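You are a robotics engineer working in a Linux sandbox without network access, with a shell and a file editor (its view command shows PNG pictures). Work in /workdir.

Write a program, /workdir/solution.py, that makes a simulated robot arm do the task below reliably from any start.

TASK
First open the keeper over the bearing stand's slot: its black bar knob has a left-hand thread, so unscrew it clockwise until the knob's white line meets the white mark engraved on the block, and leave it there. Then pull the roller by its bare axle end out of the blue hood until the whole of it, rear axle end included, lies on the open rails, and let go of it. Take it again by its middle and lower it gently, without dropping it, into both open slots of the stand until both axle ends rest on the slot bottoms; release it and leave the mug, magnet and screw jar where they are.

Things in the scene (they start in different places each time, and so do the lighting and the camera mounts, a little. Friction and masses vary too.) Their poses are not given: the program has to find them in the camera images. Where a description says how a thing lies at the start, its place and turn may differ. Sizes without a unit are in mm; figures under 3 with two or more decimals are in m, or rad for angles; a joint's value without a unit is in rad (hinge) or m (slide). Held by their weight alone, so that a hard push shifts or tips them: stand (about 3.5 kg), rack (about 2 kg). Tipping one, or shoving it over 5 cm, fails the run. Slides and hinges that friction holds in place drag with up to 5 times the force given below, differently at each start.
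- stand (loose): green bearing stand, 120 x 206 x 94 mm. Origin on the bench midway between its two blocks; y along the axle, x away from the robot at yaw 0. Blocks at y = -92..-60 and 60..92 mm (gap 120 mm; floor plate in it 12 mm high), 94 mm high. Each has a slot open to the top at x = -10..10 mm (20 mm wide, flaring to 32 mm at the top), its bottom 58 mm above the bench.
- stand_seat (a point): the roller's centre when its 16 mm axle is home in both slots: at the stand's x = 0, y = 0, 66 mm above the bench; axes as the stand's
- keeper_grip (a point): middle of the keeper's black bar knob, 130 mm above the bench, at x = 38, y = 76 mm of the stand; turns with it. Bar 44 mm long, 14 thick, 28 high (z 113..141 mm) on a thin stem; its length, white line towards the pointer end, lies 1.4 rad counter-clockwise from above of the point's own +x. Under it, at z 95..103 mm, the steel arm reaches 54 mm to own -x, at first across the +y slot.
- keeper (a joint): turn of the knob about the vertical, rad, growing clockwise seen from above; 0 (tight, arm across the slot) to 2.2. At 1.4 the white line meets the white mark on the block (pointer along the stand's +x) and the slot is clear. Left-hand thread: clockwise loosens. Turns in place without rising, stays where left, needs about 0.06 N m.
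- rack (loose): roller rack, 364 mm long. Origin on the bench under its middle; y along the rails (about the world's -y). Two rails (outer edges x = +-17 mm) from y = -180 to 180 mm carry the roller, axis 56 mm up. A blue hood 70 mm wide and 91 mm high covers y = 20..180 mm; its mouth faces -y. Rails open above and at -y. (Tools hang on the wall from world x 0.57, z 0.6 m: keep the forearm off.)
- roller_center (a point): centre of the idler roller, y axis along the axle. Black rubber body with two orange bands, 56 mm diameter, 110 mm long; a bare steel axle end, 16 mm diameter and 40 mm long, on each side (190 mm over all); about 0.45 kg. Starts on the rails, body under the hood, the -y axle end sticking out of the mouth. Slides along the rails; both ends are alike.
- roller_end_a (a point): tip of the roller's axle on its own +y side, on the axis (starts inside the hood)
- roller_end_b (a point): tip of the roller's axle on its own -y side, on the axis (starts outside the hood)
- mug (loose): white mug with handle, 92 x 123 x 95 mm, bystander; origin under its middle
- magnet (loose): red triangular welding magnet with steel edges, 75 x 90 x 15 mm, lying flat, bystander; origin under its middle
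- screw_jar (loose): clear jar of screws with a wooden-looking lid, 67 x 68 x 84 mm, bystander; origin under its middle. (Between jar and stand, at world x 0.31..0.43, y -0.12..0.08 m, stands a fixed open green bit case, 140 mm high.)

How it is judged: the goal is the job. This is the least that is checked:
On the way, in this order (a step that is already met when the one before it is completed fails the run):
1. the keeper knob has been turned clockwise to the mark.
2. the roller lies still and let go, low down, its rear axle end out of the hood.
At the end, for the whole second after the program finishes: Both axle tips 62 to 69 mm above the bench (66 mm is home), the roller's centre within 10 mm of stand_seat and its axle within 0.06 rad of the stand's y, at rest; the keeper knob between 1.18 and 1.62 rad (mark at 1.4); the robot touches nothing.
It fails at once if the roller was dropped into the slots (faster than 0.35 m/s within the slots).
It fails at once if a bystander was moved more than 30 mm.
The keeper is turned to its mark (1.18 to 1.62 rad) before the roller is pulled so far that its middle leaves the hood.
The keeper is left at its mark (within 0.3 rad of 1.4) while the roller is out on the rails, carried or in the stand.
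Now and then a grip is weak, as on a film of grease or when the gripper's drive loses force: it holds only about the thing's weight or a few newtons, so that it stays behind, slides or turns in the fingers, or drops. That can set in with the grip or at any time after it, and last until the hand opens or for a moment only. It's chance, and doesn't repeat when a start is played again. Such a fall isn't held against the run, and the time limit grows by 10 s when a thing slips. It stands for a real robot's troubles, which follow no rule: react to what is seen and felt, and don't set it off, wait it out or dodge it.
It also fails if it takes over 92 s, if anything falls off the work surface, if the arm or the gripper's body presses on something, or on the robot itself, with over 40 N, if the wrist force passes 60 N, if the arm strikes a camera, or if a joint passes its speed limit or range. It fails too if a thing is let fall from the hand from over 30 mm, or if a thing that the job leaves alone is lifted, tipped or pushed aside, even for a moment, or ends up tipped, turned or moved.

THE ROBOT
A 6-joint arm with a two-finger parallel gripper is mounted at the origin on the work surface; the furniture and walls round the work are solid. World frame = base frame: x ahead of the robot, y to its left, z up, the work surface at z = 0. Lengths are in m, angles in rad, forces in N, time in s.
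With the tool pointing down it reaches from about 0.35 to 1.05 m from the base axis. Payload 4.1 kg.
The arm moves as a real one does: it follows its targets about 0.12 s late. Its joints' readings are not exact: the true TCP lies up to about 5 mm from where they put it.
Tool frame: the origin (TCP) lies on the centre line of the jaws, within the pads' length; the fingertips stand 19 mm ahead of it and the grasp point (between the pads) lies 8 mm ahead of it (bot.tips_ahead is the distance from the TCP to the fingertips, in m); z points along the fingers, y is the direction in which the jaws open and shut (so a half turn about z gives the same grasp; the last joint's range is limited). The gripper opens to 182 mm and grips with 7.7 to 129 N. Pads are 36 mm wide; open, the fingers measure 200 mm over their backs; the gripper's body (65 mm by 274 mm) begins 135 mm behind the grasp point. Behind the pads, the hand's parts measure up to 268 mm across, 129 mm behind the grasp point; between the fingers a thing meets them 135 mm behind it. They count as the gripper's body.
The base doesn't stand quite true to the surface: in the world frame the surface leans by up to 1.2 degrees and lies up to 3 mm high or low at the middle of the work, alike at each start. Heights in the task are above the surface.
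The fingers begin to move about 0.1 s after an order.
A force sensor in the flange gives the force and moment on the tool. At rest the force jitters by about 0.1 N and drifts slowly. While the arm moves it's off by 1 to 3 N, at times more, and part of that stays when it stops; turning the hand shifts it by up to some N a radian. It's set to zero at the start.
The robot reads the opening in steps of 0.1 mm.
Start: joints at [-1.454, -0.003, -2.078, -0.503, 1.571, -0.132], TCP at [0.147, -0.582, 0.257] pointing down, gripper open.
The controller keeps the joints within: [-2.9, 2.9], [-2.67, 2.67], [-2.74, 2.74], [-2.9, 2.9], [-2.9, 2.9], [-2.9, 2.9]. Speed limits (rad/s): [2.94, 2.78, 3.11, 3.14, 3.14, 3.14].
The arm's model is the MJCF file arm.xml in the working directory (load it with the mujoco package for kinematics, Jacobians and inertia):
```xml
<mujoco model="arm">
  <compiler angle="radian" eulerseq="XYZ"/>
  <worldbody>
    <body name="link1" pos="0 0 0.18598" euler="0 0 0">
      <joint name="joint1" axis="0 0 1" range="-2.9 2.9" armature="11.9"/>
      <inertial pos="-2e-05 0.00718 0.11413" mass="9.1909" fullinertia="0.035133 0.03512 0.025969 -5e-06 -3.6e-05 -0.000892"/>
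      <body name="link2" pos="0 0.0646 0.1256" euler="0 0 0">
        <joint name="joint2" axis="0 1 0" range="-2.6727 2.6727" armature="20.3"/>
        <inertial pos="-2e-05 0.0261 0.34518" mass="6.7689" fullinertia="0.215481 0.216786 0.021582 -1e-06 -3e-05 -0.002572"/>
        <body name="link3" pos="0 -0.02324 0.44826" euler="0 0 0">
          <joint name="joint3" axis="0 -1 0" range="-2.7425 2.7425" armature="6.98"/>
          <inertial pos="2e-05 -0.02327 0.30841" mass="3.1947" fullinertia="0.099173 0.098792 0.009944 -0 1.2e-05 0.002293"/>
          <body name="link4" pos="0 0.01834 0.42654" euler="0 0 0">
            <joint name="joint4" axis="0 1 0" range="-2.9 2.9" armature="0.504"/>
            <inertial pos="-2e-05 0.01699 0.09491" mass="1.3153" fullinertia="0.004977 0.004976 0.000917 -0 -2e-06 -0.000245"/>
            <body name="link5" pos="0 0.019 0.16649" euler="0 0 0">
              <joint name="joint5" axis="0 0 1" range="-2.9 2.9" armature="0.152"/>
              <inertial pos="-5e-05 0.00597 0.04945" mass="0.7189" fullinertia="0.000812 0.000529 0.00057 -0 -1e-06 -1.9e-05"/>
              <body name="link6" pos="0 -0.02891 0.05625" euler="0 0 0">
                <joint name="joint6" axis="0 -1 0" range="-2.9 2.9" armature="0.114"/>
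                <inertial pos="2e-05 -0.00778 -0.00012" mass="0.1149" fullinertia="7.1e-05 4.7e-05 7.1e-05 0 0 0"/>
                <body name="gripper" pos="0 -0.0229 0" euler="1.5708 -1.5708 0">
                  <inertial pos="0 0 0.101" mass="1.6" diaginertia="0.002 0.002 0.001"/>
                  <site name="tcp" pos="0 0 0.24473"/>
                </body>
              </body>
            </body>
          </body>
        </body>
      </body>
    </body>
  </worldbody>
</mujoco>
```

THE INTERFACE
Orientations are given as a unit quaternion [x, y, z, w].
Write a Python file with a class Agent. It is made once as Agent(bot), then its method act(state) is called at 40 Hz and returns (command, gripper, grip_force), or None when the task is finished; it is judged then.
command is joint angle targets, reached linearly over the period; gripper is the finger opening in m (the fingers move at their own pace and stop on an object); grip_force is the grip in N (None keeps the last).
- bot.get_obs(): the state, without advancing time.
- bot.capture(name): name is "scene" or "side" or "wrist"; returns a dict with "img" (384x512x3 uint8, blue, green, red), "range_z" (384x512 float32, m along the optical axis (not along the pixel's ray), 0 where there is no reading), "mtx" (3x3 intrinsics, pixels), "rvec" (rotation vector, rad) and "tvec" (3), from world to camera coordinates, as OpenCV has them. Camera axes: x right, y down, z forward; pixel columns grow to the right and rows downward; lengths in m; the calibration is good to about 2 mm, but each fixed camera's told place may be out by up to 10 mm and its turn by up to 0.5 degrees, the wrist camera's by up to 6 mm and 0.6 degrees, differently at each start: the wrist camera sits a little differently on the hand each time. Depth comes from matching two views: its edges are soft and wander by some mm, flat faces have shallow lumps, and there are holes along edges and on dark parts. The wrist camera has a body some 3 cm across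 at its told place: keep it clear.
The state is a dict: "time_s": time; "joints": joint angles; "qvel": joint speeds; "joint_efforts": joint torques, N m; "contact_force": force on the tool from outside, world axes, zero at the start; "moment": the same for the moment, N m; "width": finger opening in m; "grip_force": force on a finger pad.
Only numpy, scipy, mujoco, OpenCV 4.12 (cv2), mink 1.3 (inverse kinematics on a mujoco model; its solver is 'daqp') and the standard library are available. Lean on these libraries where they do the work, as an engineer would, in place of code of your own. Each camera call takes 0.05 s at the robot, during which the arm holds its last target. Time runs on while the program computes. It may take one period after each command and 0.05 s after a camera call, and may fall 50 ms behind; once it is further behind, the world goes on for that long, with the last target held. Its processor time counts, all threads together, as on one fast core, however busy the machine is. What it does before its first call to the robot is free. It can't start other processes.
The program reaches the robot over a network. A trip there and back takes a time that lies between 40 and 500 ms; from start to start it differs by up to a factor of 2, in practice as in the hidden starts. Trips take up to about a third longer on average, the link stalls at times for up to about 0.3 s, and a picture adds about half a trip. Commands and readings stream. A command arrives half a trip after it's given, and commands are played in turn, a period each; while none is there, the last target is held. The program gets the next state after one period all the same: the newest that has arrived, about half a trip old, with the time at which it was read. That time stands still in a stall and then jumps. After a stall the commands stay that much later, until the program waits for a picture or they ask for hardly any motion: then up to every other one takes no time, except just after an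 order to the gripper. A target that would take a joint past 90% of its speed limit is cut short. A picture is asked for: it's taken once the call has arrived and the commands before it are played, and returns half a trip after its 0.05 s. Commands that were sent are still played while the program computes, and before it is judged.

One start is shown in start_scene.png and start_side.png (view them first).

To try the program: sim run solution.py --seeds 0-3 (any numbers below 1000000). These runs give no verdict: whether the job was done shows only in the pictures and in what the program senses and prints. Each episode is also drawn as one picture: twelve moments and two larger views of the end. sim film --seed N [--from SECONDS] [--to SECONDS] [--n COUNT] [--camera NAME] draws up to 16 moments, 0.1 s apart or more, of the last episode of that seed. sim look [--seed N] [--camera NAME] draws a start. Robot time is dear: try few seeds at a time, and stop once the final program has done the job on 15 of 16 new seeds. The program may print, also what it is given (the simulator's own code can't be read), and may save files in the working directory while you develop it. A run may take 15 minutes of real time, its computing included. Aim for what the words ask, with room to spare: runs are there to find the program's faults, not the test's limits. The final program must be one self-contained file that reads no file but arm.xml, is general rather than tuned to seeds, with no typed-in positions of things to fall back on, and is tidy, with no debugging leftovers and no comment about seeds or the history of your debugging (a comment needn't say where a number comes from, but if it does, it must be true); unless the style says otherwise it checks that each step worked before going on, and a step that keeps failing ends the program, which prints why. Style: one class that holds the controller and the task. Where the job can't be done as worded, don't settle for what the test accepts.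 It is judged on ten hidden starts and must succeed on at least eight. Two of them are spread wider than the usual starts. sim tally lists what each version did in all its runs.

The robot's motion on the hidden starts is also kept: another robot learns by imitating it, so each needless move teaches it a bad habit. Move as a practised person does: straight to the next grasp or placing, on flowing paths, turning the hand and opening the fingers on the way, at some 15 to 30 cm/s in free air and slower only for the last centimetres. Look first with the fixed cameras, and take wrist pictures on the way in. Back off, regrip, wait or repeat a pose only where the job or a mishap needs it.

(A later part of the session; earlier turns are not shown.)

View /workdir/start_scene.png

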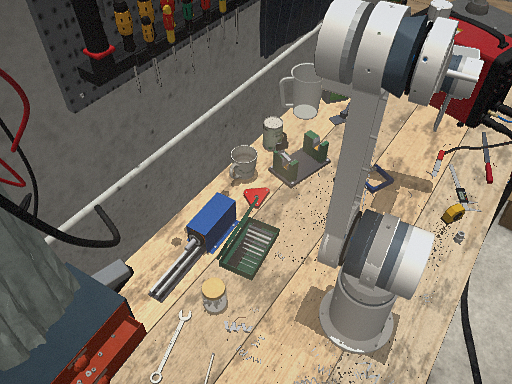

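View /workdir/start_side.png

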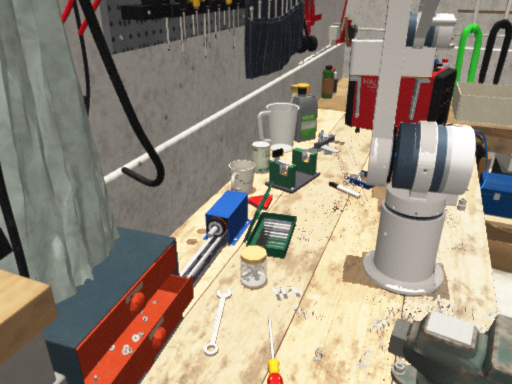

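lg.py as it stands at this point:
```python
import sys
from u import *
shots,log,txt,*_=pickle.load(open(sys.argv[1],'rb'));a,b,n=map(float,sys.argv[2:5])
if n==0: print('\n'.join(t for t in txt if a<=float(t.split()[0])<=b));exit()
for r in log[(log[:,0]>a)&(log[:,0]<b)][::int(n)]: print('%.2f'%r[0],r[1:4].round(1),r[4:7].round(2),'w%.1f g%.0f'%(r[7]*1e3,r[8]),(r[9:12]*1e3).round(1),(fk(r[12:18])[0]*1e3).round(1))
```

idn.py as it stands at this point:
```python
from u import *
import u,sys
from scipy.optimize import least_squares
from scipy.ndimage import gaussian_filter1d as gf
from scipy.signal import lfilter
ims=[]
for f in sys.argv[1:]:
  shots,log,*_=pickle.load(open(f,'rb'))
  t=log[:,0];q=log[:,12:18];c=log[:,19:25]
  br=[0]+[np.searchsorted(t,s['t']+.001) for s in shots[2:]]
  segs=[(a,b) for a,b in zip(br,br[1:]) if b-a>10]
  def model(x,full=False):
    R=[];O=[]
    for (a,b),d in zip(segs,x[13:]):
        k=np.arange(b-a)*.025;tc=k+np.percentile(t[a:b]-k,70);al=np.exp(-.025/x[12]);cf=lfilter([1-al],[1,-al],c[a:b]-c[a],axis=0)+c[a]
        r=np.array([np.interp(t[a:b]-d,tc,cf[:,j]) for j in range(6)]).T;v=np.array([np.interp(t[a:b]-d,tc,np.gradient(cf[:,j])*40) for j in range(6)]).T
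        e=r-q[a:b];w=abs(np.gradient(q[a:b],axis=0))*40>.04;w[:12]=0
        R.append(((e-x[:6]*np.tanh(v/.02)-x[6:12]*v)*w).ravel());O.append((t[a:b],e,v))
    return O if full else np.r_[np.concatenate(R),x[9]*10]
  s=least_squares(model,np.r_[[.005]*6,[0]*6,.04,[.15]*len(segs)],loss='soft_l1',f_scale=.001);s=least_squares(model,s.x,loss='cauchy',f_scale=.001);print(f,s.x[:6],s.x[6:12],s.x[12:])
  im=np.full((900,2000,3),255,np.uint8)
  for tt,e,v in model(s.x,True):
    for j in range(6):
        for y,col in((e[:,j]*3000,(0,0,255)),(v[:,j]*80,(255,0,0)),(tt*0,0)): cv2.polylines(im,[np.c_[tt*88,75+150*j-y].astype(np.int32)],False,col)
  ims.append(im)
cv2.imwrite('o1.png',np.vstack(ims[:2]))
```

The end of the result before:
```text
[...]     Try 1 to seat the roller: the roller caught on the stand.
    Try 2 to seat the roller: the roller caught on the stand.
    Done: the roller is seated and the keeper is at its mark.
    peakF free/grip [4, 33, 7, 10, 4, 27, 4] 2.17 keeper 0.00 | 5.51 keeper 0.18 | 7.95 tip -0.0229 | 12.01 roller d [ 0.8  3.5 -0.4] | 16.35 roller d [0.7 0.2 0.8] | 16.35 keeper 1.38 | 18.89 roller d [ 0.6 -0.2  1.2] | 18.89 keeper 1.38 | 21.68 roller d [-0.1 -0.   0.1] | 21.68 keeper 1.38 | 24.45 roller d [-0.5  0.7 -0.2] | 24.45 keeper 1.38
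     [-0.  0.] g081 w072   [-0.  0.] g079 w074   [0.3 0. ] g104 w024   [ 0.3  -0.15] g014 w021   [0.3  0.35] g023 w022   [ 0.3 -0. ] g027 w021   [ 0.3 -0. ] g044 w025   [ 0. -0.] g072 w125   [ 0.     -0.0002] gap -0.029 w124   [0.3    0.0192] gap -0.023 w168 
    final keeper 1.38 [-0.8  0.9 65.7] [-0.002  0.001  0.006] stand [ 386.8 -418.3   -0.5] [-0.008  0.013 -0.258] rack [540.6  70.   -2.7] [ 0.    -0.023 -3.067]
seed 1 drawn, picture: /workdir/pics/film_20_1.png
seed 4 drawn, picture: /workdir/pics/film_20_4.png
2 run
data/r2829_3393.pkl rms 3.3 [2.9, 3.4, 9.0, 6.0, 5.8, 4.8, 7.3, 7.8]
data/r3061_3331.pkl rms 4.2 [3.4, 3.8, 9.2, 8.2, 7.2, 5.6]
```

```bash
cd /workdir; python lg.py data/r2829_3393.pkl 2.5 4.3 3;echo; python lg.py data/r2829_3393.pkl 15.9 18 2;echo;  python lg.py data/r3061_3331.pkl 15.8 18 3; python idn.py data/r{2829_3393,3061_3331}.pkl
```

View /workdir/o1.png

```text
2.52 [-0.4  1.9  2. ] [ 0.06 -0.03 -0.  ] w56.4 g0 [ 447.6 -354.5  168.9] [ 446.7 -350.9  191.8]
2.60 [-0.7  1.6  1.3] [ 0.05 -0.04 -0.02] w56.2 g0 [ 447.7 -354.8  158.3] [ 447.5 -353.6  183.9]
2.67 [0.5 2.1 1.3] [ 0.08 -0.07 -0.02] w56.0 g0 [ 447.7 -354.8  149.4] [ 448.  -354.9  173.3]
2.75 [-0.1  2.3  0.5] [ 0.08 -0.05 -0.01] w56.0 g0 [ 447.7 -354.8  143. ] [ 448.2 -355.   162.1]
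2.83 [0.2 2.5 0.3] [ 0.1  -0.05 -0.  ] w56.0 g0 [ 447.7 -354.8  139. ] [ 447.7 -354.6  151.7]
2.90 [0.3 2.7 0.5] [ 0.08 -0.06 -0.01] w56.0 g0 [ 447.7 -354.8  137.3] [ 447.2 -354.1  143.5]
2.98 [ 0.2  3.4 -0.8] [ 0.08 -0.05 -0.  ] w56.0 g0 [ 447.7 -354.8  137. ] [ 446.5 -353.3  137.5]
3.05 [-0.7  2.4 -1.5] [ 0.12 -0.01  0.01] w56.0 g0 [ 447.7 -354.8  137. ] [ 446.2 -353.1  134.6]
3.12 [-0.   2.3  1. ] [ 0.06 -0.05 -0.  ] w56.0 g0 [ 447.7 -354.8  137. ] [ 446.5 -353.3  134.5]
3.20 [-0.4  2.3  0.1] [ 0.1  -0.02  0.  ] w53.1 g0 [ 447.7 -354.8  137. ] [ 446.5 -353.3  134.5]
3.27 [-0.3  2.3  0.6] [ 0.08 -0.03 -0.  ] w38.6 g0 [ 447.7 -354.8  137. ] [ 446.5 -353.3  134.5]
3.35 [-0.2  2.6  0.5] [ 0.09 -0.02 -0.  ] w20.8 g0 [ 447.7 -354.8  137. ] [ 446.5 -353.3  134.5]
3.42 [ 9.8 -3.8 -6.9] [-1.77 -2.66 -0.19] w13.9 g30 [ 447.7 -354.8  137. ] [ 446.7 -353.5  134.7]
3.50 [-0.2  3.3  0.9] [ 0.16 -0.01  0.05] w13.9 g30 [ 447.7 -354.8  137. ] [ 446.6 -353.4  134.6]
3.58 [-0.2  3.3  1.3] [0.19 0.   0.21] w13.9 g30 [ 447.7 -354.8  137. ] [ 446.6 -353.4  134.6]
3.65 [-0.4  3.8 -1.1] [ 0.18 -0.04  0.22] w13.9 g30 [ 447.7 -354.8  137. ] [ 446.6 -353.4  134.6]
3.73 [ 1.   1.9 -9.8] [-0.23 -0.44  0.25] w13.9 g30 [ 447.7 -354.8  137. ] [ 446.6 -353.4  134.7]
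3.79 [-0.1  3.8 -9.9] [ 0.04 -0.21  0.25] w13.9 g30 [ 447.7 -354.8  137. ] [ 446.6 -353.4  134.7]
3.88 [ -0.2   4.2 -11. ] [ 0.15 -0.3   0.24] w13.9 g30 [ 447.7 -354.8  137. ] [ 446.6 -353.4  134.7]
3.95 [ -0.7   4.  -10.1] [ 0.29 -0.32  0.24] w13.9 g30 [ 447.7 -354.8  137. ] [ 446.6 -353.4  134.7]
3.97 [  0.5   3.1 -10.9] [ 0.24 -0.44  0.24] w13.9 g30 [ 447.7 -354.8  137. ] [ 446.6 -353.4  134.7]
3.97 [  0.5   3.1 -10.9] [ 0.24 -0.44  0.24] w13.9 g30 [ 447.7 -354.8  137. ] [ 446.6 -353.4  134.7]
3.97 [  0.5   3.1 -10.9] [ 0.24 -0.44  0.24] w13.9 g30 [ 447.7 -354.8  137. ] [ 446.6 -353.4  134.7]
4.25 [ 1.2  5.3 -9.8] [ 0.64 -0.51  0.23] w13.9 g30 [ 447.7 -354.8  137. ] [ 446.6 -353.3  134.7]

15.91 [-0.2  1.4 -5.4] [0.06 0.1  0.  ] w55.3 g35 [ 400.2 -378.5  190. ] [ 411.6 -330.3  191.9]
15.96 [ 0.2  1.5 -6. ] [ 0.06  0.1  -0.  ] w55.3 g35 [ 396.8 -391.6  189.9] [ 408.  -343.8  191.9]
16.01 [-0.4  0.1 -5.4] [ 0.06  0.07 -0.01] w55.3 g35 [ 393.9 -403.   189.8] [ 404.5 -357.4  191.9]
16.06 [-1.9  0.4 -5. ] [ 0.04  0.07 -0.01] w55.3 g35 [ 391.8 -411.1  189.7] [ 401.  -370.9  191.9]
16.10 [-0.5  0.7 -5.1] [-0.02  0.07 -0.01] w55.3 g35 [ 390.7 -415.5  189.5] [ 398.1 -382.   192. ]
16.16 [-0.5 -0.2 -5. ] [-0.2   0.08 -0.  ] w55.3 g35 [ 390.3 -417.1  189.4] [ 394.4 -396.4  191.9]
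16.21 [-1.9 -0.  -4.3] [-0.25  0.06 -0.  ] w55.3 g35 [ 390.2 -417.3  189.4] [ 391.7 -406.7  191.8]
16.38 [-1.2  1.4 -5.7] [ 0.06  0.12 -0.01] w55.3 g35 [ 390.2 -417.3  189.3] [ 389.2 -419.2  190.8]
16.43 [-0.4  0.8 -3.8] [-0.03 -0.01 -0.  ] w55.6 g18 [ 390.3 -417.3  188.3] [ 389.2 -419.2  190.8]
16.48 [-0.3  0.9 -3.6] [ 0.01 -0.02 -0.  ] w55.6 g18 [ 390.4 -417.4  185.6] [ 389.2 -419.2  190.8]
16.52 [ 0.   0.9 -2.8] [-0.01 -0.06 -0.01] w55.6 g18 [ 390.5 -417.6  180.8] [ 389.2 -419.2  190.7]
16.57 [ 0.3  0.4 -2.6] [ 0.03 -0.01  0.01] w55.6 g18 [ 390.8 -417.8  174.3] [ 389.  -419.   189.7]
16.62 [ 1.1  0.5 -2.6] [ 0.04 -0.02  0.  ] w55.6 g18 [ 391.  -418.1  166.9] [ 389.  -418.9  187.2]
16.68 [ 0.5 -0.1 -2.2] [-0.01 -0.07  0.01] w55.6 g18 [ 391.2 -418.3  159.5] [ 389.  -419.   182.9]
16.73 [-0.1  1.2 -4.3] [ 0.04 -0.03 -0.  ] w55.6 g18 [ 391.3 -418.5  152. ] [ 388.5 -418.8  176.5]
16.77 [-0.7  1.2 -3.7] [0.03 0.03 0.01] w55.6 g18 [ 391.3 -418.6  144.5] [ 387.7 -418.7  169. ]
16.82 [-1.1  1.8 -3.3] [ 0.06 -0.01 -0.  ] w55.6 g18 [ 391.2 -418.6  137. ] [ 387.3 -418.5  161. ]
16.88 [-0.7  2.2 -4.4] [ 0.04 -0.03  0.  ] w55.6 g18 [ 391.1 -418.7  129.6] [ 387.2 -418.3  153. ]
16.93 [ 0.3  1.7 -4.2] [ 0.05 -0.03 -0.01] w55.6 g18 [ 391.  -418.7  122.6] [ 387.1 -418.2  145.1]
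16.98 [-0.2  0.9 -4.3] [ 0.06 -0.02 -0.01] w55.6 g18 [ 390.9 -418.8  116.6] [ 387.1 -418.1  137.5]
17.02 [ 1.5  1.7 -4.1] [ 0.05 -0.04  0.  ] w55.6 g18 [ 390.8 -418.8  111.7] [ 387. -418.  130.]
17.07 [ 0.5  1.7 -4.3] [ 0.04 -0.05 -0.01] w55.6 g18 [ 390.8 -418.8  107.7] [ 386.9 -417.8  122.7]
17.12 [-1.3  1.  -5.1] [ 0.05 -0.03 -0.01] w55.6 g18 [ 390.7 -418.8  104.1] [ 386.7 -417.6  117. ]
17.18 [-0.6  1.5 -5.3] [ 0.06 -0.02 -0.01] w55.6 g18 [ 390.7 -418.8  100.6] [ 386.4 -417.2  110. ]
17.23 [ 0.2  0.9 -5.1] [ 0.06 -0.03 -0.  ] w55.6 g18 [ 390.6 -418.9   97.1] [ 386.3 -417.   105.2]
17.27 [-0.1  0.8 -4.7] [ 0.03 -0.04  0.  ] w55.6 g18 [ 390.6 -418.9   93.6] [ 386.4 -417.1  101.3]
17.32 [ 0.4  2.2 -3.6] [ 0.05 -0.04  0.01] w55.6 g18 [ 390.5 -418.9   90.1] [ 386.4 -417.2   98. ]
17.38 [ 0.2  1.6 -3.6] [ 0.06 -0.05 -0.01] w55.6 g18 [ 390.5 -418.9   86.6] [ 386.4 -417.2   94.7]
17.43 [ 0.1  1.2 -4.4] [ 0.05 -0.05 -0.01] w55.6 g18 [ 390.4 -419.    83.1] [ 386.4 -417.1   91.3]
17.48 [ 0.6  1.1 -4.4] [ 0.05 -0.04 -0.01] w55.6 g18 [ 390.4 -419.    79.6] [ 386.3 -417.    87.8]
17.52 [6.1 1.2 1.6] [-0.27 -1.75 -0.11] w55.6 g18 [ 390.3 -419.    76.1] [ 386.6 -417.1   84.6]
17.57 [ 7.1 -0.3  1.5] [-0.5  -1.72 -0.16] w55.5 g18 [ 390.3 -419.    72.7] [ 387.4 -417.4   81.7]
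17.62 [ 8.8 -1.   3.3] [-0.49 -2.32 -0.21] w55.5 g18 [ 390.3 -419.    69.7] [ 388.1 -417.5   78.7]
17.68 [ 8.1 -0.8  0.6] [-0.79 -1.81  0.03] w55.5 g18 [ 390.3 -419.    69.8] [ 388.4 -417.4   75.3]
17.73 [ 7.4 -0.3 -0.8] [-0.66 -1.72  0.16] w55.5 g18 [ 390.3 -419.    70.8] [ 388.3 -417.1   71.8]
17.77 [ 8.  -0.8 -2.5] [-0.61 -1.83  0.05] w55.5 g18 [ 390.3 -419.    73.5] [ 388.  -416.7   68.5]
17.82 [ 5.2 -0.1 -4.2] [-0.4 -1.4 -0. ] w55.5 g18 [ 390.3 -419.    78.3] [ 387.6 -416.2   66.8]
17.88 [ 2.2  0.9 -6.8] [-0.14 -0.76  0.02] w55.5 g18 [ 390.3 -419.    84.8] [ 387.6 -416.2   66.9]
17.93 [ 6.4  0.8 -9.7] [-0.27 -1.85 -0.02] w55.5 g18 [ 390.3 -419.    92.2] [ 387.6 -416.    68. ]
17.98 [-0.7  1.3 -7. ] [ 0.01  0.12 -0.  ] w55.5 g18 [ 390.3 -419.    99.7] [ 387.7 -416.4   71.4]

15.82 [ 0.2  0.4 -6.5] [-0.43 -0.1   0.01] w55.3 g35 [ 418.9 -331.9  189.9] [ 428.8 -286.7  195.5]
15.90 [ 0.2 -0.7 -7.2] [-0.51 -0.1   0.02] w55.3 g35 [ 417.8 -338.4  189.9] [ 425.3 -307.1  195.5]
15.97 [-0.3 -2.8 -4.5] [-0.74 -0.09  0.04] w55.3 g35 [ 417.6 -339.4  189.9] [ 422.6 -323.5  195.6]
16.19 [ 0.  -0.5 -5.5] [-0.46 -0.1   0.03] w55.3 g35 [ 417.6 -339.4  189.7] [ 419.2 -341.9  193.8]
16.27 [ 0.   0.2 -5.9] [-0.39 -0.14  0.01] w55.5 g18 [ 417.7 -339.4  187.6] [ 419.2 -341.9  193.7]
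16.34 [ 0.5 -0.3 -4.5] [-0.42 -0.19 -0.  ] w55.5 g18 [ 418.  -339.5  181.2] [ 419.2 -341.9  193.7]
16.42 [-0.3  0.3 -4.5] [-0.35 -0.08  0.02] w55.5 g18 [ 418.5 -339.6  171.1] [ 418.  -340.4  190.6]
16.49 [-0.3  0.  -4.4] [-0.39 -0.13  0.02] w55.5 g18 [ 419.  -339.8  159.9] [ 416.7 -339.   183.6]
16.56 [ 0.1 -0.1 -5.9] [-0.41 -0.15  0.01] w55.5 g18 [ 419.2 -339.9  148.6] [ 416.1 -338.3  175. ]
16.64 [ 0.6 -0.4 -5. ] [-0.44 -0.17 -0.  ] w55.5 g18 [ 419.2 -340.   137.4] [ 415.6 -337.7  162.4]
16.71 [ 0.  -0.  -5.6] [-0.45 -0.17  0.01] w55.5 g18 [ 419.1 -340.1  126.3] [ 415.5 -337.6  152. ]
16.79 [ 0.  -0.1 -5.6] [-0.45 -0.18  0.01] w55.5 g18 [ 419.  -340.2  116.6] [ 415.4 -337.5  139.3]
16.87 [ 0.7  0.1 -6.4] [-0.47 -0.19  0.02] w55.5 g18 [ 418.9 -340.2  109.2] [ 415.3 -337.4  128. ]
16.94 [ 0.7 -0.2 -4.8] [-0.47 -0.19  0.01] w55.5 g18 [ 418.9 -340.3  103.6] [ 415.  -337.   117.3]
17.02 [ 0.9 -2.8 -5.8] [-1.14 -0.3   0.06] w55.5 g18 [ 418.8 -340.3   98.3] [ 414.6 -336.7  108.2]
17.08 [ 0.6 -1.7 -6.2] [-0.77 -0.28 -0.  ] w55.5 g18 [ 418.8 -340.4   93.1] [ 414.8 -336.8  102.1]
17.16 [ 0.5  0.8 -5.4] [-0.44 -0.17  0.01] w55.5 g18 [ 418.7 -340.4   87.8] [ 414.9 -336.9   96.7]
17.24 [ 0.5 -0.2 -6. ] [-0.43 -0.21  0.  ] w55.5 g18 [ 418.7 -340.5   82.6] [ 415.5 -336.7   91.2]
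17.32 [ 0.7 -0.5 -6.1] [-0.43 -0.18  0.02] w55.5 g18 [ 418.6 -340.5   77.3] [ 415.6 -336.7   86.2]
17.39 [ 0.4 -1.  -6.3] [-0.5  -0.18  0.01] w55.5 g18 [ 418.6 -340.6   72.1] [ 415.5 -336.7   81. ]
17.47 [ 3.9 -1.2 -2.6] [-0.43 -0.94 -0.36] w55.5 g18 [ 418.6 -340.6   67.6] [ 415.8 -336.7   75.8]
17.54 [ 2.8 -1.4 -4.5] [-0.88 -0.82 -0.3 ] w55.5 g18 [ 418.5 -340.6   64.9] [ 416.1 -336.5   70.7]
17.62 [ 2.9 -3.6 -4.8] [-1.41 -0.95 -0.28] w55.5 g18 [ 418.5 -340.6   63.9] [ 416.1 -336.5   65.7]
17.69 [-10.4   8.4  27.7] [2.96 3.19 0.03] w55.5 g18 [ 418.5 -340.6   63.7] [ 416.2 -336.6   62.1]
17.77 [-10.9   6.4  23.2] [2.42 3.16 0.16] w55.2 g18 [ 418.5 -340.6   63.7] [ 416.5 -337.1   60.5]
17.84 [-9.6  6.8 22.9] [2.39 2.89 0.2 ] w55.2 g18 [ 418.5 -340.6   63.7] [ 416.7 -337.2   60.4]
17.92 [0.4 0.3 0.1] [-0.26 -0.1   0.01] w63.6 g0 [ 418.5 -340.6   63.7] [ 416.6 -337.1   60.3]
17.98 [-0.2  0.5 -1. ] [-0.21 -0.05  0.01] w71.5 g0 [ 418.5 -340.7   64.1] [ 416.6 -337.1   60.3]
data/r2829_3393.pkl [ 0.006  -0.0023  0.006   0.004   0.0031  0.0007] [ 0.0031  0.0162  0.0115 -0.      0.0017 -0.003 ] [0.0659 0.1273 0.1259 0.1319 0.1231 0.1272 0.129  0.1256 0.1169]
data/r3061_3331.pkl [ 0.0012 -0.0017  0.0017  0.0037 -0.0007  0.0038] [ 0.0088  0.0113  0.0072  0.      0.0086 -0.0039] [0.0423 0.1616 0.1645 0.1594 0.1601 0.1629 0.1634]
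```

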